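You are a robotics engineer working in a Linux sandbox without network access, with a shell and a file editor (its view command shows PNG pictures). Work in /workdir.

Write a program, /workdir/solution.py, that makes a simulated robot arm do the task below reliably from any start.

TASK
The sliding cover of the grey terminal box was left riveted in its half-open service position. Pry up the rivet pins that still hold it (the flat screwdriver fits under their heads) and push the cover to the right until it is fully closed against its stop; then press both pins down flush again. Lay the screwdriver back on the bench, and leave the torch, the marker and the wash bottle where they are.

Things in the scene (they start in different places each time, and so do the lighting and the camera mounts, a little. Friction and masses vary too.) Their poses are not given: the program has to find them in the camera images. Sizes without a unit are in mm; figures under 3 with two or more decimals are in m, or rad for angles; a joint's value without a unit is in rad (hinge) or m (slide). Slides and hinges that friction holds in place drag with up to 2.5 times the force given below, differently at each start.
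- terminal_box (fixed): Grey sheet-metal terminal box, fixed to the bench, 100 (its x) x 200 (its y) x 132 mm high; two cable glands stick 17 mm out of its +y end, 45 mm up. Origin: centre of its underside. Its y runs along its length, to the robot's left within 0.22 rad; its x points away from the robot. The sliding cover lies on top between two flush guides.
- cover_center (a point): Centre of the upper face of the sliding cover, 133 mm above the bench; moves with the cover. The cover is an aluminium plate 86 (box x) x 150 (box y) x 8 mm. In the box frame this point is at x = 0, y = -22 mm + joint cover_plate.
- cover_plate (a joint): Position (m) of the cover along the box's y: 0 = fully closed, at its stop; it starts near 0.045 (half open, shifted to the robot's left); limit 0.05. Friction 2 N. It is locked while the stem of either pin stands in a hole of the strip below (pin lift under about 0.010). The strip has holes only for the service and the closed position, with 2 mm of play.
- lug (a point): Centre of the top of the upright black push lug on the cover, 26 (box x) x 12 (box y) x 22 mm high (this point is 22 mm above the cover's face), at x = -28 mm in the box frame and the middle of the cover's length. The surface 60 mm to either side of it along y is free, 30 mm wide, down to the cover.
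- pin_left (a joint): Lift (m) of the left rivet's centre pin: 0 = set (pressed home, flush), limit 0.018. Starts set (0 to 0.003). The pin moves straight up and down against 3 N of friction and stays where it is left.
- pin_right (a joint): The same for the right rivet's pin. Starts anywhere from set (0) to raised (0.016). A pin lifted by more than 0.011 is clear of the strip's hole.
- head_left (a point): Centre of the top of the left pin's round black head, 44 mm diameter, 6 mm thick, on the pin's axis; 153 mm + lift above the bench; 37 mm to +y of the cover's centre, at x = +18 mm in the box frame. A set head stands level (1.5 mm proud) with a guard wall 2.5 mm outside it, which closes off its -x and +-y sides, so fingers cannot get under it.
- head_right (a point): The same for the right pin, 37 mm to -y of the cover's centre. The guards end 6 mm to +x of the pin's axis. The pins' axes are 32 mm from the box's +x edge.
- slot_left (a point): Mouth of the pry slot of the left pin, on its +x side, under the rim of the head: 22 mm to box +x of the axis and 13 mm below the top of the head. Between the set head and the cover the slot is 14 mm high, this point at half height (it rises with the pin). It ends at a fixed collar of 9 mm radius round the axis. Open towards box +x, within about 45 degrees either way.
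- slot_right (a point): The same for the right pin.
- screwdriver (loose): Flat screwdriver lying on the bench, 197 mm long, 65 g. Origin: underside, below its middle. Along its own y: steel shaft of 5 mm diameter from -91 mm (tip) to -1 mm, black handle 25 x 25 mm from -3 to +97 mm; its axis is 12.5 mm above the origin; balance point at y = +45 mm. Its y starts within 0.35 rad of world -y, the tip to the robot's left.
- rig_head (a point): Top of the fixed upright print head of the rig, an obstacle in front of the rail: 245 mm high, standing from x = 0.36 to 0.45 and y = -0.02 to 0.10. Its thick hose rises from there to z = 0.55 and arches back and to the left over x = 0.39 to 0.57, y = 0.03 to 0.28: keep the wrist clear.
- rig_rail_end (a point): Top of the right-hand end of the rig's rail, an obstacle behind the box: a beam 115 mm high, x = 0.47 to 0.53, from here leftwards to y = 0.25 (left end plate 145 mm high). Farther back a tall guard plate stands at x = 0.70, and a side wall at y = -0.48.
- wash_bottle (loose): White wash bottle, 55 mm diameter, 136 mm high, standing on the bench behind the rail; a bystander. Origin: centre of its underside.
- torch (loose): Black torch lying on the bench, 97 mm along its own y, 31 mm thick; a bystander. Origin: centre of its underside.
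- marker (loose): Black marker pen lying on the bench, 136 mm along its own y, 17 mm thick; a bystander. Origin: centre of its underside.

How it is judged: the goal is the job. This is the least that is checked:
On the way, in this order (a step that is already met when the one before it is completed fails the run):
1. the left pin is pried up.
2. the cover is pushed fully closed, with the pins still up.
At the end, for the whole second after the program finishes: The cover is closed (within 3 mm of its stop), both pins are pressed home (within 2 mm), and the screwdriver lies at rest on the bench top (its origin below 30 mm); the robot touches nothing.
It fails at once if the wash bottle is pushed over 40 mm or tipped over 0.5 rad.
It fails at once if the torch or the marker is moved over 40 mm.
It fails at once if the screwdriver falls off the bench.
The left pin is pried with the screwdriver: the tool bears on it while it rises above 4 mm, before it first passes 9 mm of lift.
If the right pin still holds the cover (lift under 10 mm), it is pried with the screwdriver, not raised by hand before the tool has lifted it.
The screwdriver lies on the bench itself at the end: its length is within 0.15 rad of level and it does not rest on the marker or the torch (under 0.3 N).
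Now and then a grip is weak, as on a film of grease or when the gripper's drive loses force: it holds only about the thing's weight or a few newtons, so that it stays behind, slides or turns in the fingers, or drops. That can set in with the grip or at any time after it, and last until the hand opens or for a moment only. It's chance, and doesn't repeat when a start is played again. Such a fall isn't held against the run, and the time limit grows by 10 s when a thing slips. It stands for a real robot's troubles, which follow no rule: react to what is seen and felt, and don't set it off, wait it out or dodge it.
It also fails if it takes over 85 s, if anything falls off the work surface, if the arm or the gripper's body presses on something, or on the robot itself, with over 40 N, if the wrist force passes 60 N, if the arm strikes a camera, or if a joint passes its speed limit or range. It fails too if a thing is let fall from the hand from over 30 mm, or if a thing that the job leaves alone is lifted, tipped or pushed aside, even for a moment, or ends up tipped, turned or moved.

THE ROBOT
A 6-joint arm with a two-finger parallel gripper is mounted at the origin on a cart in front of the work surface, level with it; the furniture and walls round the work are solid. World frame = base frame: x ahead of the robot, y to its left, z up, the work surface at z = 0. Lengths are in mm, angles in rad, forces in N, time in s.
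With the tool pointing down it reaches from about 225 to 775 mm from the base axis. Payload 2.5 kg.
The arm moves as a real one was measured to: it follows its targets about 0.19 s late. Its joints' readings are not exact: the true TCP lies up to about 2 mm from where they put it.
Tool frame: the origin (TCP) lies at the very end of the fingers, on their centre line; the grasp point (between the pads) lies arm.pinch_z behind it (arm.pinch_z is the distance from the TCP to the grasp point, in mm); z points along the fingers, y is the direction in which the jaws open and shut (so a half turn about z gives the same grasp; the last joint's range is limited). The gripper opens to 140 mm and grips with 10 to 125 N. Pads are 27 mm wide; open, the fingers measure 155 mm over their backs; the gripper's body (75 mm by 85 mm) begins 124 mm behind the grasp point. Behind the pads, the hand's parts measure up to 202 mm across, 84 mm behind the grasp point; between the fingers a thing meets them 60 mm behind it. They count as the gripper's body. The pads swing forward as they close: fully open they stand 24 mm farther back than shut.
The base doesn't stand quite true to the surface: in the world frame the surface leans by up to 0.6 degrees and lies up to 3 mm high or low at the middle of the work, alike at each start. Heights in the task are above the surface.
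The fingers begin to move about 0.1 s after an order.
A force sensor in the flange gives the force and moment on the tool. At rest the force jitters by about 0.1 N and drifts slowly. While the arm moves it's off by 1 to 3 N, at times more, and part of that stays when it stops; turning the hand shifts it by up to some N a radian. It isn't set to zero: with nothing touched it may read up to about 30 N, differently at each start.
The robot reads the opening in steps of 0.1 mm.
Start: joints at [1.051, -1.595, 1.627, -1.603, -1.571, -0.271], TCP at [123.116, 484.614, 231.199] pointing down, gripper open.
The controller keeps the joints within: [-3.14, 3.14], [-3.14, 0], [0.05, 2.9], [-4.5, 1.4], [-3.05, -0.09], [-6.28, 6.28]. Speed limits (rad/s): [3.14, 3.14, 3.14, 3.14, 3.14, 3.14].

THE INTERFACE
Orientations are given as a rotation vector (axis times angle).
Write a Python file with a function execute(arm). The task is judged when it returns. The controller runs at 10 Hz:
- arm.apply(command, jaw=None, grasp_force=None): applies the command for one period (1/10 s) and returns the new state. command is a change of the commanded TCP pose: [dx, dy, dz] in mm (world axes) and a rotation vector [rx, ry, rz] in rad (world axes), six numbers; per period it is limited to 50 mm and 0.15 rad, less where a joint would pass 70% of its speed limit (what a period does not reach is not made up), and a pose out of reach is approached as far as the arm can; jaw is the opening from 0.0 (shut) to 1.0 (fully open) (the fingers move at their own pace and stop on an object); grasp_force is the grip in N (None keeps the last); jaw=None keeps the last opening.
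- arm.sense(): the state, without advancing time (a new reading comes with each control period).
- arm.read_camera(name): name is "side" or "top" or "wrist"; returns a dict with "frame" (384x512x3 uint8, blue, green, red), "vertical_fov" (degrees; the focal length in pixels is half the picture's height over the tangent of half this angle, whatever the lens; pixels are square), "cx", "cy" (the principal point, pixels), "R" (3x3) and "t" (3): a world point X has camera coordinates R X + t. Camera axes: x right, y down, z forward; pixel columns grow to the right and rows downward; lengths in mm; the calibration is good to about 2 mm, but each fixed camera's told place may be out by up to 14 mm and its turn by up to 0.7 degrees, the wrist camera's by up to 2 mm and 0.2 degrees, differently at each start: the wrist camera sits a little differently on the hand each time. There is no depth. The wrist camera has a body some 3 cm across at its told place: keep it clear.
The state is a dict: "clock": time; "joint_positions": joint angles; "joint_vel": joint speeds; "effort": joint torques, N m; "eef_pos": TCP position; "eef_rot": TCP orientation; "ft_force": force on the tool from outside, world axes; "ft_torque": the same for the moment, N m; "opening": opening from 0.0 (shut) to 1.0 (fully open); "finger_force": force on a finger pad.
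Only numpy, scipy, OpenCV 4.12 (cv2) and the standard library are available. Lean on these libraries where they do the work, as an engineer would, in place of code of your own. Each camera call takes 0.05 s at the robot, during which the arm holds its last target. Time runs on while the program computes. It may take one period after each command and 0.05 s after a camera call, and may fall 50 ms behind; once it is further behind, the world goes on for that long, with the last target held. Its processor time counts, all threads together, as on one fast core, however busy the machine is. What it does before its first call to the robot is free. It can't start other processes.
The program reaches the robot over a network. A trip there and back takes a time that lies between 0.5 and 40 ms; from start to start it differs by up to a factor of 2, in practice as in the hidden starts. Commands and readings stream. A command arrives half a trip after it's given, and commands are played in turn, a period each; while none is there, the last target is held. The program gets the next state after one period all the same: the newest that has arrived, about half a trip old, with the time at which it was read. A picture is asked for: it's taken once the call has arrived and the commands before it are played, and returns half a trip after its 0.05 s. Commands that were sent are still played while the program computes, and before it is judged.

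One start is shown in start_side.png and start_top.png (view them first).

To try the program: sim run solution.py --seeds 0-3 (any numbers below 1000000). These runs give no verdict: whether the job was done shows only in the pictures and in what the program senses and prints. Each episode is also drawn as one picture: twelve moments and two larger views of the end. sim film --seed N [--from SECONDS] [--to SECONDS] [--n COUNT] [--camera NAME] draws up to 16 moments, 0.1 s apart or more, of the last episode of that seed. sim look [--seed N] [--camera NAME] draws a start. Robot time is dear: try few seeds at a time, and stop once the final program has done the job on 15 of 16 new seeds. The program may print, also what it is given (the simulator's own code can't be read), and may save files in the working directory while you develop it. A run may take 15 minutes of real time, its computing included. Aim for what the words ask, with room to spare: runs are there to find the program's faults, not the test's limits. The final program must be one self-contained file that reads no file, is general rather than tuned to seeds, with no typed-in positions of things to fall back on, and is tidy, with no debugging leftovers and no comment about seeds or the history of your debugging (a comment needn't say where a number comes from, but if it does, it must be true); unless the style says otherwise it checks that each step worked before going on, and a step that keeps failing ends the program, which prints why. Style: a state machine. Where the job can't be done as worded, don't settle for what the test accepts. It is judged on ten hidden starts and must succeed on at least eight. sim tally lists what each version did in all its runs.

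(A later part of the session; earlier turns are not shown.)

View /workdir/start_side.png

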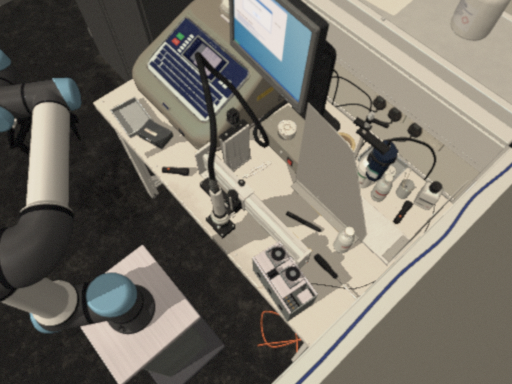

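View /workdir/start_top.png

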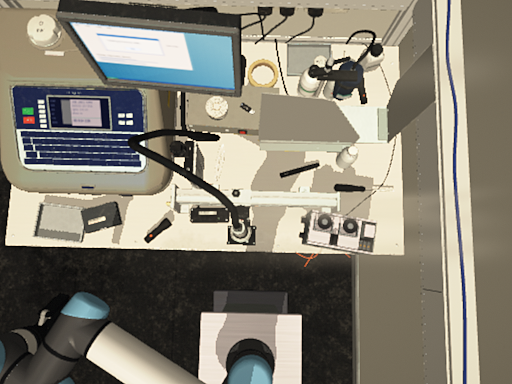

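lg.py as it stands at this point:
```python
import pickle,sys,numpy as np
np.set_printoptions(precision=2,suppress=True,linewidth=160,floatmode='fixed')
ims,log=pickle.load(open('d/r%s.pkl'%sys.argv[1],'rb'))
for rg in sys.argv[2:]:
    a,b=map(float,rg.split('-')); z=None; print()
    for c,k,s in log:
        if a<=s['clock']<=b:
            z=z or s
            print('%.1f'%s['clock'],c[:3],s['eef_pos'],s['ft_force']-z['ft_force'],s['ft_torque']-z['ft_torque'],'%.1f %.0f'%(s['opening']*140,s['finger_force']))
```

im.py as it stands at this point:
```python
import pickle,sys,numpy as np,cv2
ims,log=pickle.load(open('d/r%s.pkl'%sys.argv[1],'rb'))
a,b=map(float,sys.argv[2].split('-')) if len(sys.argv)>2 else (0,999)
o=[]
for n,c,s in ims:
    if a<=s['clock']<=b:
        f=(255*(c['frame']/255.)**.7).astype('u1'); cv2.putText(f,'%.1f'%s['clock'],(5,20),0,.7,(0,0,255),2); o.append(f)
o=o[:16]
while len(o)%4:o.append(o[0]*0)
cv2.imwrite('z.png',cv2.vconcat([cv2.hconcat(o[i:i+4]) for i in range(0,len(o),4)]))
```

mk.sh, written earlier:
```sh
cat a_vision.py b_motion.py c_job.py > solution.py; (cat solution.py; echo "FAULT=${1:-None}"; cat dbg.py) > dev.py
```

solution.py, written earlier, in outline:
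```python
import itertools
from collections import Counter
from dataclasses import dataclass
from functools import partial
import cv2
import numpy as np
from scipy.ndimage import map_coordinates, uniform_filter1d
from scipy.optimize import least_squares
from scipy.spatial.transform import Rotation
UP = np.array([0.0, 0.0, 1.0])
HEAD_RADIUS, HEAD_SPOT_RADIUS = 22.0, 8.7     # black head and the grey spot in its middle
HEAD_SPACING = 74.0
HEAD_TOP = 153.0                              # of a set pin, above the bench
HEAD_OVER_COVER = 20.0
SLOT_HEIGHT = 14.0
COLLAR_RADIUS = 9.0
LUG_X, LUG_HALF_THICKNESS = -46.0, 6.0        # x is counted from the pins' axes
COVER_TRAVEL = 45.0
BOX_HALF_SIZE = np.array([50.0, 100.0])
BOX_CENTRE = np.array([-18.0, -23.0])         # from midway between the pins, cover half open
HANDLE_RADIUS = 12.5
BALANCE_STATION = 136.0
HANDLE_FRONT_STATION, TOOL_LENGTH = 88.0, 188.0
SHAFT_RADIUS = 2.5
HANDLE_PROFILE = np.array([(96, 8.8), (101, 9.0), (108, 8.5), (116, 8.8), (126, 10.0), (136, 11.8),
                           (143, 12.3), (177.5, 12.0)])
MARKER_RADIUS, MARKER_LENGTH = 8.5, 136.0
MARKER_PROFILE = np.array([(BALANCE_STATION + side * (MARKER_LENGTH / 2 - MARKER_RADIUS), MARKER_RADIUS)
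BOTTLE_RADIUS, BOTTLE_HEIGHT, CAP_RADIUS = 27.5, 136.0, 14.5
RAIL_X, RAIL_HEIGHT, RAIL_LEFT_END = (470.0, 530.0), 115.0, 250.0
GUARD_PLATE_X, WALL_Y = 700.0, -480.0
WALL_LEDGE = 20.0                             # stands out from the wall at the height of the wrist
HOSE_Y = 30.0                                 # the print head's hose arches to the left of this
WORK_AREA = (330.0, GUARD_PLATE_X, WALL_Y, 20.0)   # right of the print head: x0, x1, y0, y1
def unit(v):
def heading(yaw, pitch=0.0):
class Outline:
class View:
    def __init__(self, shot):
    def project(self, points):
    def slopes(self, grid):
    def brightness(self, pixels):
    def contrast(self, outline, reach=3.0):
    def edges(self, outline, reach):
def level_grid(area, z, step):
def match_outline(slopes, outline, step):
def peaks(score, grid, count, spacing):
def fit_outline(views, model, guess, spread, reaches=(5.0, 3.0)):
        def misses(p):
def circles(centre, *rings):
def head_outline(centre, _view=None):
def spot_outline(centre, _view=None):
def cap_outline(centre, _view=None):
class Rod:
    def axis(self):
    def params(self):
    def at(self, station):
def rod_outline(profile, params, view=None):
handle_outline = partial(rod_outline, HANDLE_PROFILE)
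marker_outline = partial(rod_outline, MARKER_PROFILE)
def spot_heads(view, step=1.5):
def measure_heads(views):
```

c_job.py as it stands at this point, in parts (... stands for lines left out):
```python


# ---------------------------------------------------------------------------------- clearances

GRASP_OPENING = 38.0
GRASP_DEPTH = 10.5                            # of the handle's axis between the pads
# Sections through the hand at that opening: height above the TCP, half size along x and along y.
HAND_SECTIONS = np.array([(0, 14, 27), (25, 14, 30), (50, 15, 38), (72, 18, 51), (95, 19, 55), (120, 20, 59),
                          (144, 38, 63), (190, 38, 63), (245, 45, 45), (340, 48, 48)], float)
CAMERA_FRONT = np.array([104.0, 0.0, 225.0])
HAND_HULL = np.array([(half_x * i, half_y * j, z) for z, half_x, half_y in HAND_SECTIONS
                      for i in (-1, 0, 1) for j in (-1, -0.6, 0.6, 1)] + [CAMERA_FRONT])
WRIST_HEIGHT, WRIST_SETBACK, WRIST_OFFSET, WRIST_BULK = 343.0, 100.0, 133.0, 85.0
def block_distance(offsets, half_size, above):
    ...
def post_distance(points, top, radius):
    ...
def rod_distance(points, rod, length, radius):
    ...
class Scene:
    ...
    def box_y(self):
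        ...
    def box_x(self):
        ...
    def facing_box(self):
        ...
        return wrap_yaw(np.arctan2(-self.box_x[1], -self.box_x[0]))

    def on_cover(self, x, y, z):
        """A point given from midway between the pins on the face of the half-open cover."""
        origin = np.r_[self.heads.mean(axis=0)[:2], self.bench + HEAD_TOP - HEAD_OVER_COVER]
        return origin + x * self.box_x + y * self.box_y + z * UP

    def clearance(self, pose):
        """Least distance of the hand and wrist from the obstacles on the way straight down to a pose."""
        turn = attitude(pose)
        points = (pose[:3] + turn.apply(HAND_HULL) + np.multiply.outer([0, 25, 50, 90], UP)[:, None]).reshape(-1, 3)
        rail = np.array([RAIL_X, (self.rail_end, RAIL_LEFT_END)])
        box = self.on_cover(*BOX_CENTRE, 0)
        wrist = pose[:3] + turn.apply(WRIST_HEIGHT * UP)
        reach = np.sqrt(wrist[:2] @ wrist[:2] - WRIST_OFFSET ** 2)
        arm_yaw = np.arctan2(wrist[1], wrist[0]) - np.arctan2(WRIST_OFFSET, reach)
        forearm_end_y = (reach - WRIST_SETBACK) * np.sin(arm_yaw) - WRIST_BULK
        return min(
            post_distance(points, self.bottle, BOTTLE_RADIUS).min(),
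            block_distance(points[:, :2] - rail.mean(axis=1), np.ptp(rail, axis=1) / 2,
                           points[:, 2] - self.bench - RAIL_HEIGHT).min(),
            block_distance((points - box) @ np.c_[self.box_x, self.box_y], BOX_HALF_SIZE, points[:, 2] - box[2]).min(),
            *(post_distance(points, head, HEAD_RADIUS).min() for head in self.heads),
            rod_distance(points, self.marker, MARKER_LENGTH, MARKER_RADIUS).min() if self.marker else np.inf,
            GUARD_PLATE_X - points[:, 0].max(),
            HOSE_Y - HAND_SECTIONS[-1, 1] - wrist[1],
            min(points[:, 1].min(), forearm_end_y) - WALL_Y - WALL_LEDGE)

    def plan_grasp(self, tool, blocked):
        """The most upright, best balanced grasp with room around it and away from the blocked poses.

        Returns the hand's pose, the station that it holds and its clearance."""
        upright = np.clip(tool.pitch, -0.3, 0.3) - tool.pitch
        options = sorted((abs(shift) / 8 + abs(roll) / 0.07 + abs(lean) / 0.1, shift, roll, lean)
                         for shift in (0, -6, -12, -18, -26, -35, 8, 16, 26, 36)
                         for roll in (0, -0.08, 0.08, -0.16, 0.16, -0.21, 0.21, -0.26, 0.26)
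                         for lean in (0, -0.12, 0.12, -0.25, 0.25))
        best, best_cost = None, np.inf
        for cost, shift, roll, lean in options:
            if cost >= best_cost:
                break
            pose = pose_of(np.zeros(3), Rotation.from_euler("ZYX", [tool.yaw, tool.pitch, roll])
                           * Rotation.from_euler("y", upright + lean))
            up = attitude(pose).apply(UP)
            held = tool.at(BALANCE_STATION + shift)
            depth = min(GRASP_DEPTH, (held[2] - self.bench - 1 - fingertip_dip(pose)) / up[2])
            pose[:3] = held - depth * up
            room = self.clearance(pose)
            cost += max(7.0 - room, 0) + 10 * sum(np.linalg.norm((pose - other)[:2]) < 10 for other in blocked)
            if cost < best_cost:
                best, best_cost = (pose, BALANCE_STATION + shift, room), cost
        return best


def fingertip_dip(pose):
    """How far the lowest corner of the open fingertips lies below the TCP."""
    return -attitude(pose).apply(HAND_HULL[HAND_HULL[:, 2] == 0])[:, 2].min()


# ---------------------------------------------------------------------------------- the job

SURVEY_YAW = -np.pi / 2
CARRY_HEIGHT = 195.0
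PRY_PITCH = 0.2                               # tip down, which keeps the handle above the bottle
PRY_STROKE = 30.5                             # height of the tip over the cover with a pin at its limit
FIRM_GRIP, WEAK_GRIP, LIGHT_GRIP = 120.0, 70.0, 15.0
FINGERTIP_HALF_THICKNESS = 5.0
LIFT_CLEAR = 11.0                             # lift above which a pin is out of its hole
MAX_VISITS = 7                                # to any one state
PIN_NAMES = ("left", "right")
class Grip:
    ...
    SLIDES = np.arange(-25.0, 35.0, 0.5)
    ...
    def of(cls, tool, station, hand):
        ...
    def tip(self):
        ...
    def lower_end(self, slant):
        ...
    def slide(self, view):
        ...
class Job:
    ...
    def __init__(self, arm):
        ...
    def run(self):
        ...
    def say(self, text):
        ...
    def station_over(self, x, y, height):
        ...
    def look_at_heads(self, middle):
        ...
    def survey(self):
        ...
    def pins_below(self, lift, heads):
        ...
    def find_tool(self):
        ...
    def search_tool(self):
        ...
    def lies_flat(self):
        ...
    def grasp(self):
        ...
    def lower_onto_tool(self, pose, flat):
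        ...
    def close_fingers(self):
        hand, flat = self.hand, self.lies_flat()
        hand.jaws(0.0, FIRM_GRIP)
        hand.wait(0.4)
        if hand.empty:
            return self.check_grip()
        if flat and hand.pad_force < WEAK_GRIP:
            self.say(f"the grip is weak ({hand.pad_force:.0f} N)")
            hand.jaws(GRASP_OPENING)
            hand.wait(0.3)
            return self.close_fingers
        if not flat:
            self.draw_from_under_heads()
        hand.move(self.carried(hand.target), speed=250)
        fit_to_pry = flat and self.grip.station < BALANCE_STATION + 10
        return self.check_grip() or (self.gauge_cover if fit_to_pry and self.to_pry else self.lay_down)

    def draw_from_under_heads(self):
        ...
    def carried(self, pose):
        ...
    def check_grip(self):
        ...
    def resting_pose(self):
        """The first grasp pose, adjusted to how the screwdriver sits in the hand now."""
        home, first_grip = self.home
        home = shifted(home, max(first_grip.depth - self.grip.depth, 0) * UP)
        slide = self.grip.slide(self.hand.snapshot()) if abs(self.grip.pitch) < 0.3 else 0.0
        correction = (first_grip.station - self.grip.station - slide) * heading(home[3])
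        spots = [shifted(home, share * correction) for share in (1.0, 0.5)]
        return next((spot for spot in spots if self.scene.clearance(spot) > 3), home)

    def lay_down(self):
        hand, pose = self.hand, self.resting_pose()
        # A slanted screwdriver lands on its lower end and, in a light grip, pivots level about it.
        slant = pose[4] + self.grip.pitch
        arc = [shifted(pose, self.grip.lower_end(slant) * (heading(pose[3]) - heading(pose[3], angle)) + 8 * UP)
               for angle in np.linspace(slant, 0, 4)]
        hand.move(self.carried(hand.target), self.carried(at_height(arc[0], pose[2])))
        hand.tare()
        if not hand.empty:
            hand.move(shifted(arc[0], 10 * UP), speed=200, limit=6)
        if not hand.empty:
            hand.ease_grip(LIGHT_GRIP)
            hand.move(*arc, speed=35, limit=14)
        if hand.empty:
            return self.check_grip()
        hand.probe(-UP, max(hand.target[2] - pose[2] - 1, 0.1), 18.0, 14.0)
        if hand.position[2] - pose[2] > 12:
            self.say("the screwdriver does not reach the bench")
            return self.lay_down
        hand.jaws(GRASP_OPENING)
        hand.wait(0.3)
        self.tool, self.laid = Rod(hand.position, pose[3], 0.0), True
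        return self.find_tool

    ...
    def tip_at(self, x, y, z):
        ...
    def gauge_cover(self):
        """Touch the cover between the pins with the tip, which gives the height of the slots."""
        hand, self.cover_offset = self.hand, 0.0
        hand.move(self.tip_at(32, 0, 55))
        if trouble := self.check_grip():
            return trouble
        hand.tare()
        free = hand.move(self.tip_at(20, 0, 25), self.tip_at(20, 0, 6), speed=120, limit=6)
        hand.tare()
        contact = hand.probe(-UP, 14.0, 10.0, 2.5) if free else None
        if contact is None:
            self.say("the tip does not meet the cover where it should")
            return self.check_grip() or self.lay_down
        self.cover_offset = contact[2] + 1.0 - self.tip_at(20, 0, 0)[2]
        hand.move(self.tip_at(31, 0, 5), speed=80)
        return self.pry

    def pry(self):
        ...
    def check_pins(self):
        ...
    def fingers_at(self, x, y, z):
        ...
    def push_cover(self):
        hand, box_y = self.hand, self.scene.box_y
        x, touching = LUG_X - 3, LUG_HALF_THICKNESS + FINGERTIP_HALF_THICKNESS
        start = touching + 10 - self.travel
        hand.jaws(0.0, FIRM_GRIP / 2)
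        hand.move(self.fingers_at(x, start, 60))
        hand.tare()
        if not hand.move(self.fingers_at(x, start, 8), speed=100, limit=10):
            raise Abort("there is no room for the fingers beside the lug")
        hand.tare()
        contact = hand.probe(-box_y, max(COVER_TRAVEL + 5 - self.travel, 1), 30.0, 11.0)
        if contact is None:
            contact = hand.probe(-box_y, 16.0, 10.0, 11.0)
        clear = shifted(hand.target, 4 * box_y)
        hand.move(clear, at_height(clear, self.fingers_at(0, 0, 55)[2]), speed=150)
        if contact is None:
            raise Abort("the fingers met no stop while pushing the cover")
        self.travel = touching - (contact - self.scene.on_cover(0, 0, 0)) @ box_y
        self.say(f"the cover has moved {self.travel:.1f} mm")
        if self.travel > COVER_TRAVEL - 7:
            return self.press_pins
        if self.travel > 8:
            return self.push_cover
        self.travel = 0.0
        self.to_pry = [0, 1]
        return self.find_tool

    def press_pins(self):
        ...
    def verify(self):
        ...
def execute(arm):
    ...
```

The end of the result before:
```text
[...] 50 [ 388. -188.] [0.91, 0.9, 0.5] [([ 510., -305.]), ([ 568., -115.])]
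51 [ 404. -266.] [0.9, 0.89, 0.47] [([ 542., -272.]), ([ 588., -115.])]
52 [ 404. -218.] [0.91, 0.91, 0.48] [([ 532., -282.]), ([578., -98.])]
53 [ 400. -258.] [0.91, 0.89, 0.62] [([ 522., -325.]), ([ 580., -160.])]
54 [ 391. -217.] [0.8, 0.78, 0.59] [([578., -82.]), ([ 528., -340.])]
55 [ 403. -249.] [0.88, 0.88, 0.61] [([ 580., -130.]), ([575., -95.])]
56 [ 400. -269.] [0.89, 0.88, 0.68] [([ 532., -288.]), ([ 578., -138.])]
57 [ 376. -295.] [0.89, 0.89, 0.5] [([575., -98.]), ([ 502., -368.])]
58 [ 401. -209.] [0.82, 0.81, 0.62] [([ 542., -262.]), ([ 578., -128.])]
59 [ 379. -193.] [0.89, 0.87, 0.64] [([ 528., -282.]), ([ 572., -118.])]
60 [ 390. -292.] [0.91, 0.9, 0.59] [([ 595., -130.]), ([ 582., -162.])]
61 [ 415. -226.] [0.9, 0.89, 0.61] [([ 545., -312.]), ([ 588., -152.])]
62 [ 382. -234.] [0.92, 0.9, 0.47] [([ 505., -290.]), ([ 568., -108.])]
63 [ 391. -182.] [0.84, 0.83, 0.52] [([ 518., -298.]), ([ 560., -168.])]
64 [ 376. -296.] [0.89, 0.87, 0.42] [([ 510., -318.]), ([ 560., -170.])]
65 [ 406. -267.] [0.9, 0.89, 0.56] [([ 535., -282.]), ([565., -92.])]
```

```bash
cd /workdir; python3 -m pyflakes solution.py 2>/dev/null; awk 'length>120' solution.py; cat > fmt.sh <<'E'
grep -v -e drawn -e 'printed:' | sed -E 's/^ +([0-9.]+) s  /\1 /; s/peaks \(.*\): //' | tr '\n' '|' | sed 's/|seed/\n\nseed/g'; echo
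E
sim run solution.py --seeds 100-107 | tee o1.txt | sh fmt.sh
```

```text
seed 100: ran (56.72 s, 0.1 s of it while the program computed)|  {'wrist_N': 21.78, 'joint_speed': 0.44}|0.0 survey|6.1 grasp|9.8 close_fingers|11.3 gauge_cover|16.1 pry|20.3 pry|24.9 lay_down|33.4 find_tool|35.0 check_pins|37.0 heads raised by 15.1 and 14.4|37.0 push_cover|43.8 the cover has moved 44.6 mm|43.8 press_pins|51.9 verify|55.3 cover moved 44.5 mm, heads at -3.1 and -3.5 mm from the set left one|55.3 done

seed 101: ran (51.3 s, 0.15 s of it while the program computed)|  {'wrist_N': 24.06, 'joint_speed': 0.44}|0.0 survey|5.9 grasp|9.2 close_fingers|10.8 gauge_cover|15.0 pry|19.2 pry|23.8 lay_down|28.7 find_tool|30.3 check_pins|32.4 heads raised by 18.0 and 17.3|32.4 push_cover|39.0 the cover has moved 44.7 mm|39.0 press_pins|46.7 verify|49.9 cover moved 44.9 mm, heads at -0.4 and -1.0 mm from the set left one|49.9 done

seed 102: ran (51.65 s, 0.17 s of it while the program computed)|  {'wrist_N': 22.02, 'joint_speed': 0.44}|0.0 survey|5.9 grasp|9.3 close_fingers|10.8 gauge_cover|15.2 pry|19.5 pry|24.0 lay_down|29.2 find_tool|30.7 check_pins|32.9 heads raised by 15.5 and 15.5|32.9 push_cover|39.3 the cover has moved 42.8 mm|39.3 press_pins|46.9 verify|50.3 cover moved 44.9 mm, heads at -2.5 and -2.7 mm from the set left one|50.3 done

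seed 103: ran (52.5 s, 0.15 s of it while the program computed)|  {'wrist_N': 22.88, 'joint_speed': 0.41}|0.0 survey|5.9 grasp|9.4 close_fingers|10.9 gauge_cover|15.6 pry|19.8 pry|24.4 lay_down|29.5 find_tool|31.0 check_pins|33.1 heads raised by 16.6 and 16.1|33.1 push_cover|39.9 the cover has moved 44.7 mm|39.9 press_pins|47.6 verify|51.1 cover moved 45.2 mm, heads at -2.0 and -2.4 mm from the set left one|51.1 done

seed 104: ran (52.78 s, 0.41 s of it while the program computed)|  {'wrist_N': 21.22, 'joint_speed': 0.39}|0.0 survey|6.0 find_tool|7.4 grasp|10.7 close_fingers|12.2 gauge_cover|16.4 pry|20.6 pry|25.2 lay_down|30.0 find_tool|31.5 check_pins|33.8 heads raised by 16.3 and 15.7|33.8 push_cover|40.2 the cover has moved 44.5 mm|40.2 press_pins|48.2 verify|51.4 cover moved 44.7 mm, heads at -2.1 and -2.6 mm from the set left one|51.4 done

seed 105: ran (53.42 s, 0.12 s of it while the program computed)|  {'wrist_N': 22.32, 'joint_speed': 0.47}|0.0 survey|5.9 grasp|9.6 close_fingers|10.2 the grip is weak (9 N)|10.6 close_fingers|12.1 gauge_cover|16.5 pry|20.7 pry|25.3 lay_down|30.3 find_tool|31.8 check_pins|34.1 heads raised by 15.4 and 14.9|34.1 push_cover|40.6 the cover has moved 43.7 mm|40.6 press_pins|48.7 verify|52.0 cover moved 45.2 mm, heads at -2.7 and -3.3 mm from the set left one|52.0 done

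seed 106: ran (53.0 s, 0.19 s of it while the program computed)|  {'wrist_N': 20.35, 'joint_speed': 0.43}|0.0 survey|5.9 grasp|9.6 close_fingers|11.1 gauge_cover|16.0 pry|20.2 pry|24.8 lay_down|29.8 find_tool|31.4 check_pins|33.5 heads raised by 15.4 and 15.5|33.5 push_cover|40.1 the cover has moved 43.8 mm|40.1 press_pins|48.2 verify|51.6 cover moved 45.2 mm, heads at -2.5 and -2.8 mm from the set left one|51.6 done

seed 107: ran (50.08 s, 0.09 s of it while the program computed)|  {'wrist_N': 21.47, 'joint_speed': 0.45}|0.0 survey|5.8 grasp|9.0 close_fingers|10.6 gauge_cover|14.3 pry|18.5 pry|23.0 lay_down|27.9 find_tool|29.4 check_pins|31.6 heads raised by 17.6 and 17.1|31.6 push_cover|38.0 the cover has moved 43.3 mm|38.0 press_pins|45.5 verify|48.7 cover moved 44.8 mm, heads at -0.8 and -1.2 mm from the set left one|48.7 done|8 run|
```

```bash
cd /workdir; sim film --seed 100 --from 26 --to 33.4 --n 16 --camera wrist; cp $(ls -t pics/part_*_100.png|head -1) z1.png; cp $(ls -t pics/film_*_104.png|head -1) z2.png
```

View /workdir/z1.png

View /workdir/z2.png

```text
picture: /workdir/pics/part_4_100.png
```

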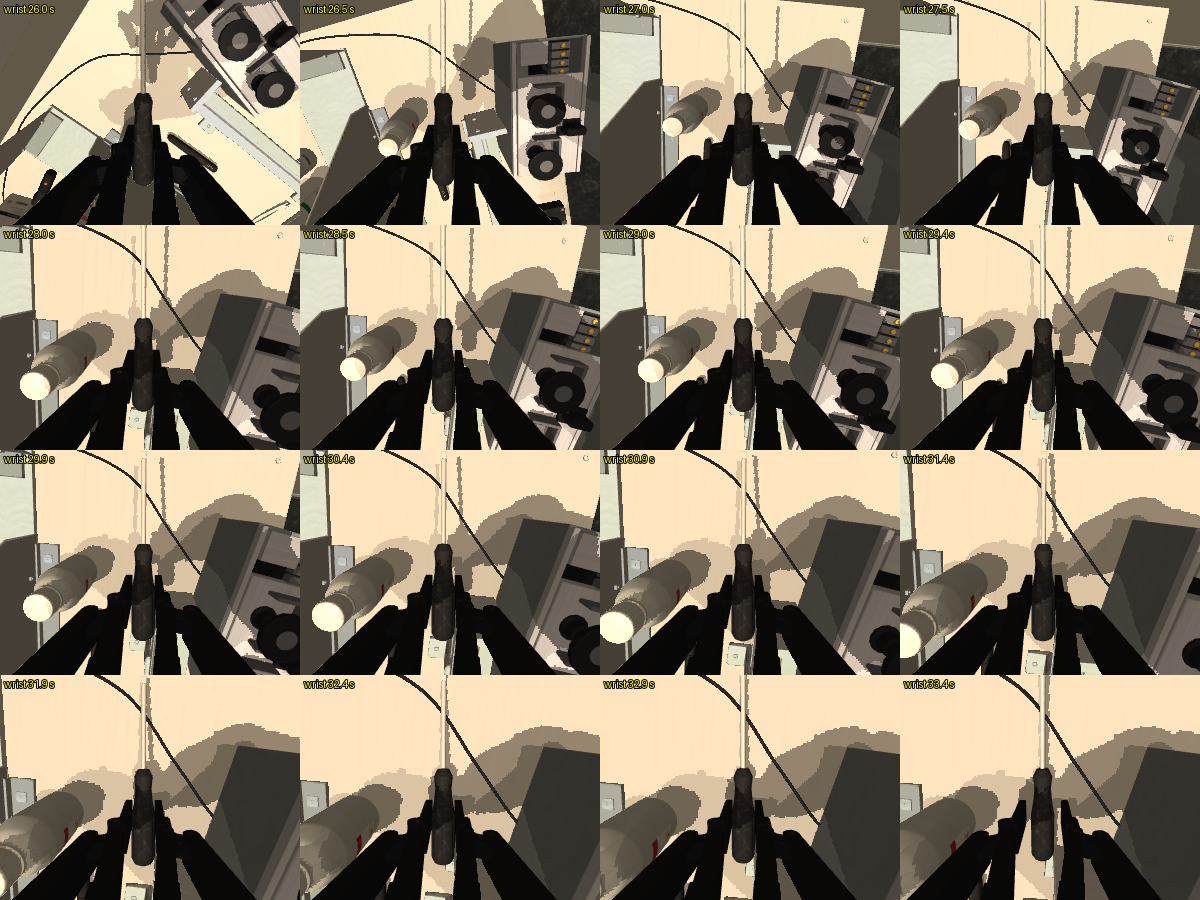

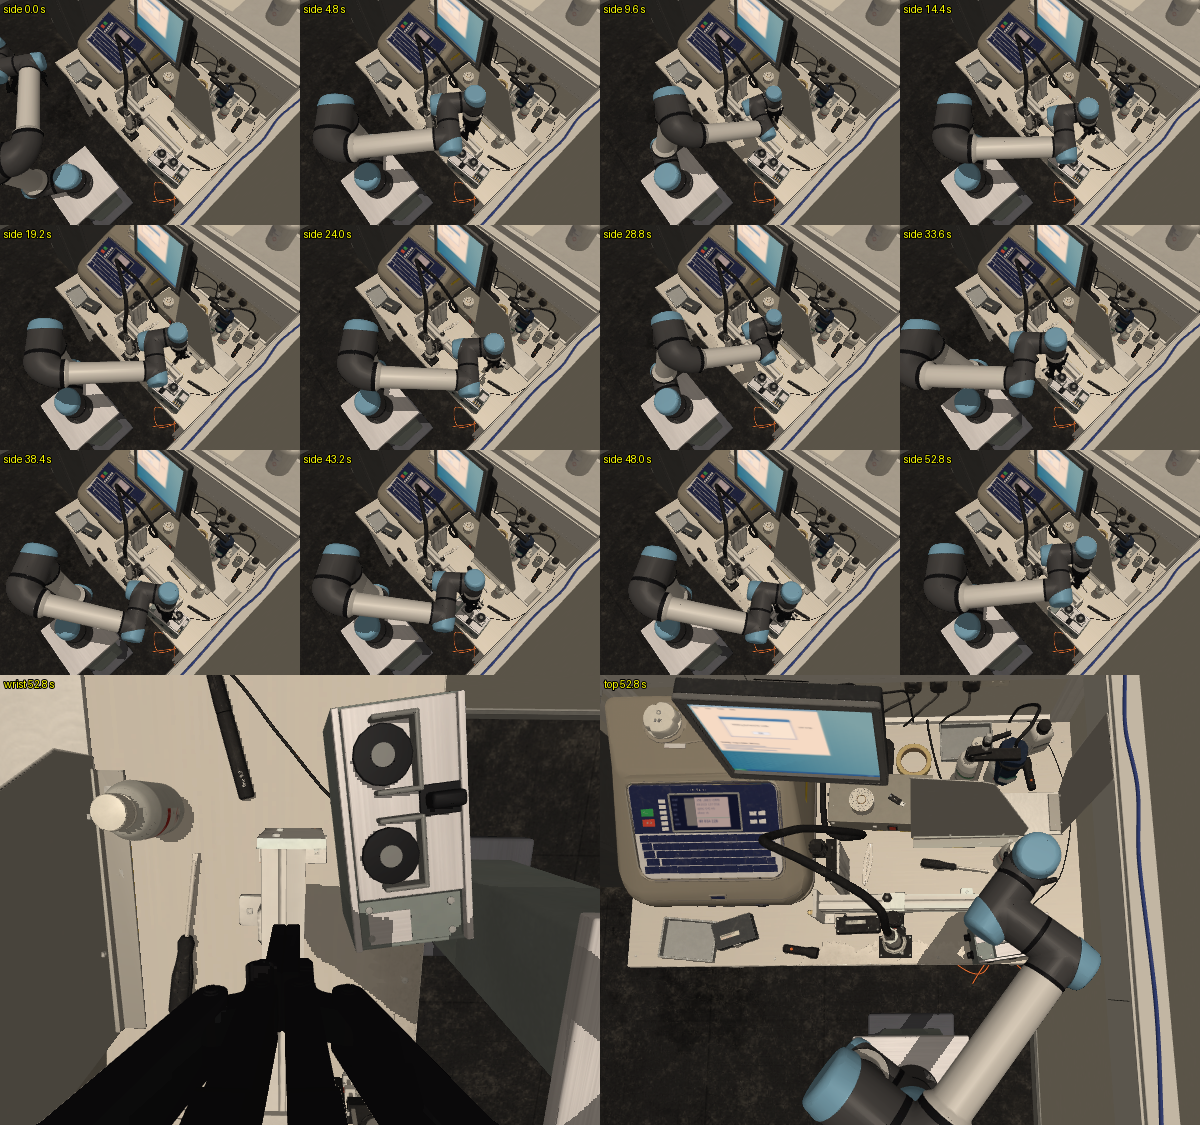

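```bash
cd /workdir; python3 - <<'E'
import pickle,numpy as np
out=[]
for k in range(1,29):
    ims,log=pickle.load(open('d/r%d.pkl'%k,'rb'))
    dz=np.array([c[2] for c,_,s in log]); F=np.array([s['ft_force'] for c,_,s in log]); z=np.array([s['eef_pos'][2] for c,_,s in log]); op=np.array([s['opening']*140 for c,_,s in log])
    i=1;r=[]
    while i<len(dz):
        if dz[i]<-3 and dz[i-1]>-.01:
            j=i
            while j<len(dz) and dz[j]<-1:j+=1
            if z[i]-z[j-1]>25 and abs(op[j-1]-op[i])<1: r.append('%d>%d:%.1f'%(z[i],z[j-1],np.linalg.norm(F[i:j]-F[i-1],axis=1).max())) if z[j-1]<172 else 0
            i=j
        i+=1
    print(k,*r)
E
python3 lg.py 28 45.6-48.3 | cut -c1-130
```

```text
1 198>30:1.9 197>54:3.4 36>10:0.9
2 199>30:2.5 209>171:1.2 199>53:2.0
3 198>29:1.9 198>25:2.5 198>54:2.6 37>10:2.1
4 199>28:2.4 207>169:1.6 198>52:2.8 35>9:2.5 199>23:1.9 198>52:2.0 35>9:1.8
5 203>165:2.3 194>51:1.9
6 205>167:2.2 197>53:2.0
7 199>53:2.4
8 289>12:3.6 208>170:1.2 196>53:2.1
9 204>167:2.1 196>53:2.7
10 197>54:2.4
11 208>170:1.4 196>54:3.6
12 289>12:2.9 208>171:2.0 197>53:2.8
13 239>13:3.8 205>168:1.4 197>57:2.5
14 239>14:2.5 264>71:2.7 207>7:2.6 207>170:1.9 197>54:1.7
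15 239>29:2.6 208>170:1.5 289>81:2.9 196>54:2.4 196>54:2.0 196>54:2.2 196>54:2.4 196>54:3.4 196>54:2.6
16 239>32:3.3 289>91:4.6 199>53:3.0 199>53:2.2 199>53:2.3 199>53:1.6 199>53:1.8 199>53:1.6
17 239>30:3.1 208>170:1.5 215>60:2.0 209>171:1.4 195>53:2.2
18 239>29:2.7 208>170:2.3 289>76:2.6 201>68:2.4 208>170:1.9 196>43:2.9
19 239>30:3.7 209>171:2.1 197>48:2.4
20 239>31:3.4 209>171:1.5 207>50:2.8 197>53:2.4
21 239>32:2.8
22 207>30:2.4 289>49:4.0 197>64:1.6
23 239>37:2.5
24 239>32:3.3 232>95:2.8 209>48:2.9 199>43:3.1
25 239>32:2.9 206>100:1.9 196>45:2.8
26 289>33:3.0 197>44:2.2 289>48:2.9 197>44:3.1 289>48:2.9 197>44:2.7 289>48:3.8 197>44:2.3 289>48:2.5 197>44:2.4 289>48:2.8 197>44:1.8
27 239>34:2.1
28 239>30:2.6 209>171:1.9 197>42:2.4

45.7 [  0.00   0.00 -19.57] [ 549.90 -304.62  186.96] [0.00 0.00 0.00] [0.00 0.00 0.00] 19.6 119
45.8 [  0.00   0.00 -19.57] [ 550.01 -304.73  173.24] [-0.58  0.58 -0.17] [-0.00  0.00  0.01] 19.6 119
45.9 [ -0.00   0.00 -19.57] [ 550.06 -304.76  155.86] [ 0.01  0.16 -2.31] [0.02 0.00 0.02] 19.6 119
46.0 [  0.00   0.00 -19.57] [ 550.09 -304.77  137.08] [ 0.14  0.28 -1.94] [ 0.00 -0.01  0.01] 19.6 119
46.1 [  0.00   0.00 -19.57] [ 550.09 -304.78  117.69] [0.42 0.10 0.59] [ 0.01 -0.01  0.01] 19.6 119
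46.2 [  0.00   0.00 -19.57] [ 550.09 -304.79   98.29] [-0.55  0.95 -0.74] [-0.01 -0.01 -0.00] 19.6 119
46.3 [  0.00   0.00 -19.57] [ 550.10 -304.79   78.74] [-0.68  1.17  0.74] [-0.01 -0.02 -0.00] 19.6 119
46.4 [  0.00   0.00 -13.05] [ 550.02 -304.74   59.39] [ 1.20  1.75 -0.90] [-0.00 -0.01 -0.00] 19.6 119
46.5 [ 0.00  0.00 -6.52] [ 549.83 -304.57   42.76] [-1.00  1.44 -0.90] [ 0.00 -0.01  0.00] 19.6 118
46.6 [0.00 0.00 0.00] [ 549.64 -304.41   31.23] [-0.29  0.37 -1.82] [ 0.01 -0.02  0.01] 19.6 118
46.7 [0.00 0.00 0.00] [ 549.60 -304.38   25.43] [-0.27  0.18 -1.29] [-0.01 -0.01  0.01] 24.1 20
46.8 [0.00 0.00 0.00] [ 549.58 -304.35   23.14] [-0.44  1.16 -1.22] [-0.01  0.00 -0.00] 24.1 20
46.9 [ 0.00  0.00 -1.11] [ 549.63 -304.39   22.32] [-0.48  1.12 -1.42] [-0.01  0.00  0.00] 24.1 20
47.0 [ 0.00  0.00 -2.22] [ 549.67 -304.42   21.55] [-0.31  0.05 -1.05] [ 0.00 -0.00  0.01] 24.1 20
47.1 [-0.00  0.00 -3.34] [ 549.69 -304.44   20.08] [ 0.52  0.62 -1.19] [ 0.01 -0.00  0.01] 24.1 20
47.2 [-0.00  0.00 -2.22] [ 549.68 -304.43   17.75] [ 0.27  0.85 -1.22] [ 0.01 -0.01  0.01] 24.1 20
47.3 [-0.00  0.00 -1.11] [ 549.63 -304.40   15.27] [-0.86  1.42 -1.74] [-0.01 -0.02  0.01] 24.1 20
47.4 [ 0.00  0.00 -1.75] [ 549.64 -304.40   13.37] [-0.11  0.83 -1.12] [0.00 0.00 0.01] 24.1 20
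47.5 [ 0.00  0.00 -1.75] [ 549.63 -304.41   11.68] [-0.42  1.17 -0.57] [-0.00 -0.01  0.01] 24.1 20
47.6 [ 0.00  0.00 -1.75] [ 549.64 -304.39    9.96] [ 0.28  0.50 -0.85] [0.01 0.01 0.01] 24.1 20
47.7 [ 0.00  0.00 -1.75] [ 549.65 -304.39    8.23] [ 0.37  0.89 -1.08] [-0.00  0.01  0.01] 24.1 20
47.8 [0.00 0.00 0.00] [ 549.64 -304.40    6.55] [-0.30  0.56 -1.43] [ 0.00 -0.01  0.02] 24.1 20
47.9 [0.00 0.00 0.00] [ 549.61 -304.38    5.52] [-0.68  0.37 -0.48] [ 0.01 -0.02  0.00] 24.1 20
48.0 [0.00 0.00 0.00] [ 549.62 -304.40    5.13] [-0.36  0.78 -0.93] [0.01 0.00 0.02] 24.1 20
48.1 [0.00 0.00 0.00] [ 549.68 -304.45    5.05] [-0.08  1.09  0.14] [-0.01 -0.00  0.01] 37.8 0
48.2 [0.00 0.00 0.00] [ 549.70 -304.45    5.01] [ 0.03  0.90 -0.11] [-0.01 -0.00  0.01] 37.9 0
48.3 [0.00 0.00 0.00] [ 549.71 -304.44    5.01] [ 0.07  0.69 -0.04] [-0.01  0.00  0.01] 37.9 0
```

```bash
cd /workdir; sim run dev.py --seeds 100 | grep -v drawn; k=$(ls d | grep -c '^r'); k=$((k-1)); python3 lg.py $k 10.2-11.4 27-31 | cut -c1-130; python3 im.py $k 5.5-12
```

View /workdir/z.png

```text
seed 100: ran (53.44 s, 0.33 s of it while the program computed)
  peaks (forces smoothed over 0.04 s; joint_speed as a share of its limit): {'wrist_N': 25.51, 'joint_speed': 0.44}
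  printed:
    0.0 survey | 6.1 grasp | 9.8 close_fingers | 11.4 gauge_cover | 16.0 pry | 20.2 pry | 24.8 lay_down | 30.1 find_tool | 31.6 check_pins | 33.8 heads raised by 15.1 and 14.5 | 33.8 push_cover | 40.4 the cover has moved 44.6 mm | 40.4 press_pins | 48.6 verify | 52.0 cover moved 44.5 mm, heads at -3.4 and -3.7 mm from the set left one | 52.0 done | 
     3.5 [ 440.19 -218.21  158.96  427.19 -291.14  164.96] [ 644.76 -282.21  139.46] -259.0 (array([ 545.62, -301.62,    2.72,   -1.49,    0.  ,    0.  ]), 136.0, np.float64(11.3)) floor 0.7221226509914449 cov 0.09544274290013277
    log r29 end 52.0667
1 run

10.3 [0.00 0.00 0.00] [ 546.11 -301.88    3.30] [0.00 0.00 0.00] [0.00 0.00 0.00] 19.6 119
10.4 [0.00 0.00 0.00] [ 546.12 -301.88    3.29] [-0.09 -0.25  0.23] [-0.02  0.00  0.01] 19.6 119
10.5 [0.00 0.00 8.16] [ 546.02 -301.81    3.39] [ 1.12 -2.01 -5.86] [-0.32 -0.50 -0.07] 19.6 118
10.6 [ 0.00  0.00 16.31] [ 545.93 -301.47    6.28] [ 2.71 -0.68 -7.51] [-0.13 -1.08 -0.17] 19.6 118
10.7 [ 0.00  0.00 24.47] [ 545.98 -301.43   15.55] [ 2.89 -0.12 -8.68] [-0.11 -1.14 -0.18] 19.6 118
10.8 [ 0.00  0.00 24.47] [ 546.13 -301.59   32.07] [ 2.00 -1.12 -6.44] [-0.08 -0.83 -0.15] 19.6 118
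10.9 [ 0.00  0.00 24.47] [ 546.32 -301.83   53.41] [ 1.77  0.45 -6.07] [-0.08 -0.58 -0.10] 19.6 118
11.0 [ 0.00  0.00 24.47] [ 546.47 -302.01   76.76] [ 1.34  0.42 -5.31] [-0.07 -0.58 -0.10] 19.6 118
11.1 [ 0.00  0.00 24.47] [ 546.61 -302.08  100.81] [ 1.22 -0.05 -5.40] [-0.08 -0.69 -0.11] 19.6 118
11.2 [ 0.00  0.00 24.47] [ 546.42 -302.14  125.11] [-2.20 -0.07 -7.15] [-0.05  0.47  0.06] 19.6 118
11.3 [ 0.00  0.00 16.31] [ 546.31 -302.21  149.33] [-1.68  1.01 -5.89] [-0.06  0.46  0.05] 19.6 118
11.4 [0.00 0.00 8.16] [ 546.29 -302.19  170.59] [-0.27 -0.49 -4.30] [-0.05  0.46  0.05] 19.6 118

27.1 [0.00 0.00 0.00] [ 545.65 -301.10  198.41] [0.00 0.00 0.00] [0.00 0.00 0.00] 19.6 119
27.1 [0.00 0.00 0.00] [ 545.58 -301.09  198.41] [-0.22 -0.28 -0.32] [-0.01  0.01 -0.02] 19.6 119
27.2 [ 0.00  0.00 -6.58] [ 545.57 -301.11  198.24] [-0.31 -0.84  0.54] [-0.01  0.00 -0.01] 19.6 119
27.4 [  0.00   0.00 -13.17] [ 545.64 -301.17  195.57] [-1.06  1.02  0.80] [-0.00  0.01 -0.01] 19.6 119
27.4 [  0.00   0.00 -19.75] [ 545.77 -301.29  188.07] [-0.98 -1.41  1.70] [ 0.00  0.02 -0.00] 19.6 119
27.6 [  0.00   0.00 -19.75] [ 545.89 -301.38  174.64] [-0.89  0.09  0.95] [-0.00  0.02 -0.02] 19.6 119
27.6 [  0.00   0.00 -19.75] [ 545.94 -301.42  157.32] [-0.68  1.42 -0.01] [ 0.00  0.01 -0.02] 19.6 119
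27.8 [  0.00   0.00 -19.75] [ 545.97 -301.43  138.43] [-1.50 -0.64  0.97] [-0.01  0.01 -0.02] 19.6 119
27.9 [  0.00   0.00 -19.75] [ 545.97 -301.46  118.91] [-1.61 -0.35 -1.04] [-0.01  0.01 -0.01] 19.6 119
27.9 [  0.00   0.00 -19.75] [ 546.55 -301.59   99.78] [ 3.36 -1.46  1.61] [ 0.05 -1.52 -0.23] 19.6 119
28.1 [  0.00   0.00 -19.75] [ 546.53 -301.49   79.94] [ 2.50 -2.41  0.12] [ 0.04 -1.15 -0.19] 19.6 119
28.1 [  0.00   0.00 -13.17] [ 546.40 -301.44   60.29] [ 1.86 -1.33  0.74] [ 0.03 -1.09 -0.17] 19.6 119
28.2 [ 0.00  0.00 -6.58] [ 546.25 -301.29   43.19] [2.64 0.36 0.59] [ 0.03 -1.24 -0.20] 19.6 119
28.4 [0.00 0.00 0.00] [ 546.15 -301.15   31.16] [4.63 0.07 0.89] [ 0.03 -1.41 -0.21] 19.6 119
28.4 [0.00 0.00 0.00] [ 546.05 -301.05   24.82] [ 2.57 -0.16  0.81] [ 0.04 -1.23 -0.20] 24.1 20
28.6 [0.00 0.00 0.00] [ 546.05 -301.07   22.34] [ 3.54 -0.20  0.55] [ 0.05 -1.22 -0.19] 24.1 20
28.6 [ 0.00  0.00 -1.11] [ 546.04 -301.09   21.41] [ 2.65 -0.31  0.99] [ 0.05 -1.15 -0.18] 24.1 20
28.8 [ 0.00  0.00 -2.22] [ 546.06 -301.11   20.64] [2.87 0.03 0.96] [ 0.05 -1.11 -0.18] 24.1 20
28.9 [-0.00  0.00 -3.34] [ 546.06 -301.12   19.25] [ 2.60 -0.34  1.72] [ 0.04 -1.07 -0.17] 24.1 20
28.9 [-0.00  0.00 -2.22] [ 546.05 -301.15   16.98] [ 3.23 -0.21  1.89] [ 0.04 -1.07 -0.17] 24.1 20
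29.1 [-0.00  0.00 -1.11] [ 546.02 -301.11   14.48] [ 2.49 -0.21  0.88] [ 0.03 -1.10 -0.17] 24.1 20
29.1 [ 0.00  0.00 -1.75] [ 546.02 -301.10   12.53] [3.25 0.42 0.73] [ 0.04 -1.08 -0.18] 24.1 20
29.2 [ 0.00  0.00 -1.75] [ 546.02 -301.10   10.84] [ 2.85 -0.67  0.86] [ 0.03 -1.03 -0.17] 24.1 20
29.4 [ 0.00  0.00 -1.75] [ 546.00 -301.11    9.13] [ 2.70 -0.16  0.73] [ 0.03 -1.02 -0.17] 24.1 20
29.4 [ 0.00  0.00 -1.75] [ 546.00 -301.11    7.39] [2.50 0.50 0.97] [ 0.03 -1.00 -0.17] 24.1 20
29.6 [0.00 0.00 0.00] [ 545.99 -301.10    5.68] [2.59 0.08 0.78] [ 0.02 -1.03 -0.17] 24.1 20
29.6 [0.00 0.00 0.00] [ 545.97 -301.10    4.60] [ 2.58 -0.38  0.82] [ 0.03 -1.03 -0.16] 24.1 20
29.8 [0.00 0.00 0.00] [ 545.97 -301.10    4.15] [ 2.22 -0.57  0.87] [ 0.04 -1.00 -0.16] 24.1 20
29.9 [0.00 0.00 0.00] [ 545.61 -301.10    3.83] [-0.17 -0.26  0.77] [-0.00  0.01 -0.01] 37.6 0
29.9 [0.00 0.00 0.00] [ 545.57 -301.11    3.75] [-0.10 -0.20  0.68] [-0.01  0.01 -0.01] 37.9 0
30.1 [0.00 0.00 0.00] [ 545.57 -301.10    3.72] [-0.21 -0.40  1.08] [-0.01  0.00 -0.02] 37.9 0
30.1 [0.00 0.00 0.00] [ 545.57 -301.11    3.73] [-0.52 -0.26  0.89] [-0.01 -0.00 -0.01] 37.9 0
30.2 [ 0.00  0.00 10.24] [ 545.49 -301.05    3.94] [-0.06 -0.28  0.36] [-0.01  0.01 -0.01] 37.9 0
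30.4 [ 0.00  0.00 20.48] [ 545.38 -300.96    7.99] [-1.75 -0.21 -0.17] [-0.01  0.01 -0.02] 37.9 0
30.4 [ 0.00  0.00 30.72] [ 545.43 -301.02   19.70] [-1.41 -0.17 -1.75] [-0.00 -0.00 -0.01] 37.9 0
30.6 [ 0.00  0.00 30.72] [ 545.72 -301.28   40.42] [-0.72 -0.13 -1.89] [-0.02  0.00 -0.02] 37.9 0
30.6 [ 0.00  0.00 30.72] [ 546.18 -301.64   67.27] [-0.06  0.36  0.14] [-0.01  0.01 -0.02] 37.9 0
30.8 [ 0.00  0.00 30.72] [ 546.45 -301.87   96.60] [-0.43 -1.25  1.49] [-0.01 -0.00 -0.01] 37.9 0
30.9 [-0.00  6.63 25.28] [ 546.59 -301.86  126.71] [-2.02 -1.95  0.15] [-0.07  0.01 -0.01] 37.9 0
30.9 [-0.00 16.67 17.05] [ 546.58 -299.08  155.08] [-1.58 -2.17  0.75] [-0.15  0.01 -0.01] 37.9 0
```

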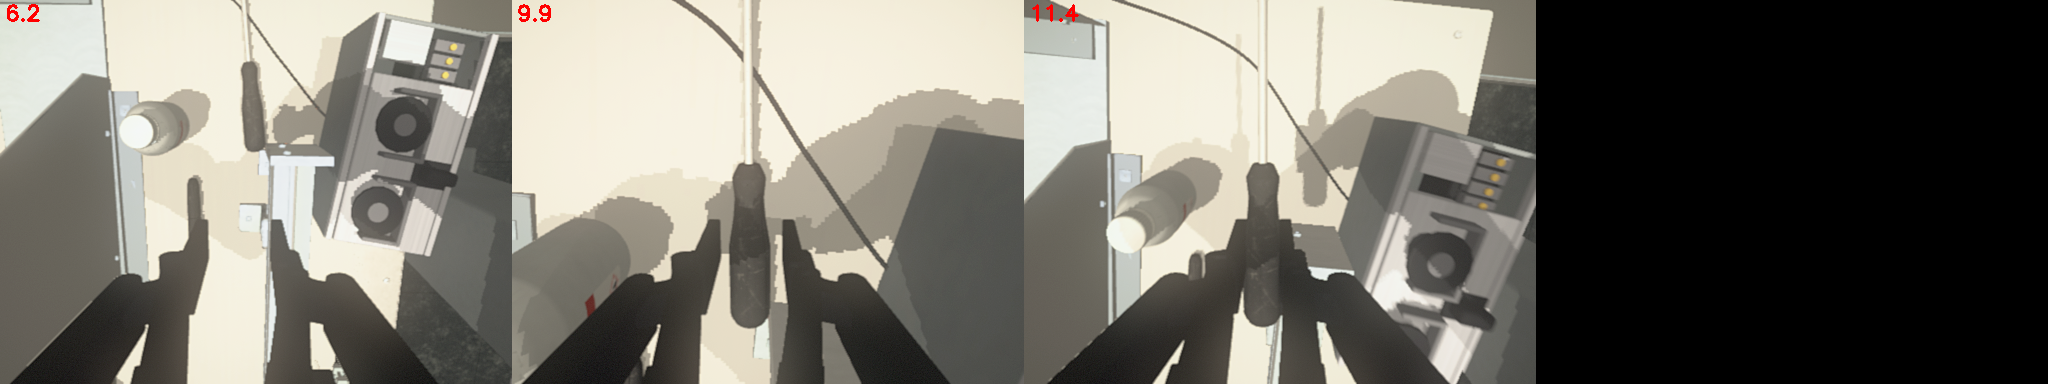

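```bash
cd /workdir; python3 - <<'E'
def sub(s,a,b):
    assert s.count(a)==1,(s.count(a),a); return s.replace(a,b)
s=open('c_job.py').read()
s=sub(s,'''    def clearance(self, pose):
        """Least distance of the hand and wrist from the obstacles on the way straight down to a pose."""
        turn = attitude(pose)
        points = (pose[:3] + turn.apply(HAND_HULL) + np''','''    def clearance(self, pose, hull=HAND_HULL):
        """Least distance of the hand and wrist from the obstacles on the way straight down to a pose."""
        turn = attitude(pose)
        points = (pose[:3] + turn.apply(hull) + np''')
s=sub(s,"cost += max(7.0 - room, 0)","cost += max(WANTED_CLEARANCE - room, 0)")
s=sub(s,"GRASP_OPENING = 38.0\n","WANTED_CLEARANCE = 7.0\nGRASP_OPENING = 38.0\n")
s=sub(s,'''        return best


def fingertip_dip''','''        return best

    def with_room(self, poses, station):
        """One of the poses, nudged aside if need be, where both the hand and the screwdriver have room."""
        tool = [(station - along, side * (HANDLE_RADIUS if along > 80 else SHAFT_RADIUS), GRASP_DEPTH)
                for along in np.linspace(0, TOOL_LENGTH, 15) for side in (-1, 0, 1)]
        hull = np.vstack([HAND_HULL, tool])
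        nudges = [np.zeros(3)] + [size * heading(yaw) for size in (5, 10, 16) for yaw in np.arange(8) * np.pi / 4]
        spots = [shifted(pose, nudge) for pose in poses for nudge in nudges]
        return min(spots, key=lambda spot: np.linalg.norm(spot - poses[0]) / 6
                   + max(WANTED_CLEARANCE - self.clearance(spot, hull), 0))


def fingertip_dip''')
s=sub(s,'''        if not flat:
            self.draw_from_under_heads()
        hand.move(self.carried(hand.target), speed=250)
''','''        if flat:
            aside = shifted(self.scene.with_room([hand.target], self.grip.station), 8 * UP)
            hand.move(aside, self.carried(aside), speed=250)
        else:
            self.draw_from_under_heads()
            hand.move(self.carried(hand.target), speed=250)
''')
s=sub(s,'''        spots = [shifted(home, share * correction) for share in (1.0, 0.5)]
        return next((spot for spot in spots if self.scene.clearance(spot) > 3), home)
''','''        return self.scene.with_room([shifted(home, correction), home], self.grip.station + slide)
''')
s=sub(s,'''            hand.move(shifted(arc[0], 10 * UP), speed=200, limit=6)
''','''            hand.move(shifted(arc[0], 10 * UP), speed=200, limit=8)
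''')
s=sub(s,"speed=120, limit=6)","speed=120, limit=8)")
s=sub(s,'''            raise Abort("there is no room for the fingers beside the lug")''','''            self.say("the fingers do not get down beside the lug")
            return self.push_cover''')
open('c_job.py','w').write(s)
E
sh mk.sh; python3 - <<'E'
from solution import *
import time
np.set_printoptions(precision=2,suppress=True)
H=np.array([[440.19,-218.21,158.96],[427.19,-291.14,164.96]])
for b,p,st in (((644.76,-282.21,139.46),(545.62,-301.62,2.72,-1.49,0,0),136),((649.09,-297.41,138.18),(577.16,-324.27,5.55,-1.88,0,.16),118),((641.97,-282.48,138.61),(628.8,-86.7,4.63,-1.86,0,.08),136),((654.45,-298.62,140.97),(581.74,-309.82,6.64,-1.84,.12,.16),130),((646.87,-282.12,137.86),(548.47,-315.96,2.6,-1.26,0,0),136)):
    t=time.time(); p=np.array(p); print(Scene(3.5,H,np.array(b),-259).with_room([p],st)-p,time.time()-t)
E
sim run dev.py --seeds 100 | grep -v drawn;  k=$(ls d | grep -c '^r'); k=$((k-1)); python3 lg.py $k 10.2-11.4 27.3-29 | cut -c1-130
```

```text
[7.07 7.07 0.   0.   0.   0.  ] 0.03980422019958496
[0. 0. 0. 0. 0. 0.] 0.04050874710083008
[0. 0. 0. 0. 0. 0.] 0.03914952278137207
[0. 0. 0. 0. 0. 0.] 0.04019618034362793
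[0. 0. 0. 0. 0. 0.] 0.03897595405578613
seed 100: ran (53.61 s, 0.29 s of it while the program computed)
  peaks (forces smoothed over 0.04 s; joint_speed as a share of its limit): {'wrist_N': 21.78, 'joint_speed': 0.44}
  printed:
    0.0 survey | 6.1 grasp | 9.8 close_fingers | 11.4 gauge_cover | 16.1 pry | 20.4 pry | 24.9 lay_down | 30.1 find_tool | 31.7 check_pins | 33.8 heads raised by 15.1 and 14.4 | 33.8 push_cover | 40.6 the cover has moved 44.6 mm | 40.6 press_pins | 48.7 verify | 52.2 cover moved 44.5 mm, heads at -3.2 and -3.5 mm from the set left one | 52.2 done | 
     3.5 [ 440.19 -218.21  158.96  427.19 -291.14  164.96] [ 644.75 -282.2   139.46] -259.0 (array([ 545.62, -301.61,    2.72,   -1.49,    0.  ,    0.  ]), 136.0, np.float64(11.3)) floor 0.7197189966238138 cov 0.09590584123765211
    log r30 end 52.2417
1 run

10.2 [0.00 0.00 0.00] [ 546.12 -301.86    3.29] [0.00 0.00 0.00] [0.00 0.00 0.00] 19.6 119
10.3 [0.00 0.00 0.00] [ 546.13 -301.87    3.31] [ 0.14  0.15 -0.05] [-0.00 -0.01  0.00] 19.6 119
10.4 [2.36 2.36 5.83] [ 546.12 -301.69    3.37] [ 0.59 -0.87 -4.46] [-0.30 -0.20 -0.04] 19.6 118
10.6 [ 2.36  2.36 13.25] [ 546.49 -300.52    5.20] [-1.29 -0.32 -6.04] [-0.06  0.50  0.06] 19.6 118
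10.7 [ 2.36  2.36 20.68] [ 548.14 -298.76   12.40] [-1.91  0.55 -6.84] [-0.05  0.49  0.07] 19.6 118
10.8 [ 0.00  0.00 22.28] [ 550.35 -296.79   26.04] [-3.38  0.79 -5.76] [-0.02  0.44  0.06] 19.6 118
10.8 [ 0.00  0.00 22.28] [ 551.96 -295.60   44.56] [-0.97  0.63 -5.91] [-0.02  0.44  0.04] 19.6 118
10.9 [ 0.00  0.00 22.28] [ 552.72 -295.17   65.45] [-1.90  0.87 -4.01] [-0.03  0.44  0.05] 19.6 118
11.1 [ 0.00  0.00 22.28] [ 553.04 -295.05   87.24] [-1.01  0.27 -4.52] [-0.04  0.46  0.05] 19.6 118
11.2 [ 0.00  0.00 22.28] [ 553.15 -295.02  109.36] [-1.60  0.96 -5.53] [-0.05  0.45  0.04] 19.6 118
11.2 [ 0.00  0.00 22.28] [ 553.22 -295.02  131.60] [-1.67  1.08 -5.58] [-0.05  0.46  0.04] 19.6 118
11.3 [ 0.00  0.00 14.86] [ 553.26 -295.03  153.71] [-1.68  0.25 -5.12] [-0.05  0.47  0.05] 19.6 118

27.3 [ 0.00  0.00 -6.58] [ 552.69 -294.55  198.24] [0.00 0.00 0.00] [0.00 0.00 0.00] 19.6 119
27.4 [  0.00   0.00 -13.17] [ 552.75 -294.58  195.57] [0.36 0.78 0.70] [0.01 0.01 0.00] 19.6 119
27.5 [  0.00   0.00 -19.75] [ 552.90 -294.69  188.06] [-0.96  0.73  0.54] [ 0.00  0.02 -0.00] 19.6 119
27.6 [  0.00   0.00 -19.75] [ 553.01 -294.82  174.64] [-0.71  0.75  0.77] [ 0.01  0.01 -0.00] 19.6 119
27.7 [  0.00   0.00 -19.75] [ 553.05 -294.85  157.31] [ 0.03  0.01 -0.66] [ 0.01  0.01 -0.01] 19.6 119
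27.8 [  0.00   0.00 -19.75] [ 553.07 -294.88  138.43] [0.08 0.68 1.48] [ 0.01  0.01 -0.00] 19.6 119
27.9 [  0.00   0.00 -19.75] [ 553.09 -294.88  118.92] [0.13 0.06 1.21] [ 0.00  0.01 -0.01] 19.6 119
28.0 [  0.00   0.00 -19.75] [ 553.10 -294.88   99.34] [ 1.62 -1.34  0.65] [ 0.00  0.01 -0.01] 19.6 119
28.1 [  0.00   0.00 -19.75] [ 553.13 -294.88   79.64] [-1.16 -0.62  0.62] [0.01 0.01 0.00] 19.6 119
28.2 [  0.00   0.00 -13.17] [ 553.04 -294.85   60.04] [ 0.35  0.10 -1.26] [0.00 0.00 0.00] 19.6 119
28.3 [ 0.00  0.00 -6.58] [ 552.86 -294.68   42.91] [ 0.18 -0.16  0.06] [-0.00  0.01  0.00] 19.6 119
28.4 [0.00 0.00 0.00] [ 552.66 -294.54   30.84] [ 0.35  0.55 -1.51] [0.00 0.00 0.00] 19.6 119
28.5 [0.00 0.00 0.00] [ 552.58 -294.45   24.49] [ 0.12 -0.15 -1.08] [ 0.00 -0.00 -0.00] 24.1 20
28.6 [0.00 0.00 0.00] [ 552.57 -294.46   22.02] [ 0.59  0.38 -0.12] [-0.00  0.01 -0.00] 24.1 20
28.7 [ 0.00  0.00 -1.11] [ 552.62 -294.47   21.11] [ 0.06 -0.22  0.14] [-0.01  0.00 -0.01] 24.1 20
28.8 [ 0.00  0.00 -2.22] [ 552.66 -294.51   20.35] [ 0.36 -0.08  0.02] [ 0.01  0.00 -0.00] 24.1 20
28.9 [-0.00  0.00 -3.34] [ 552.66 -294.53   18.97] [0.15 0.28 0.59] [-0.01  0.01  0.00] 24.1 20
```

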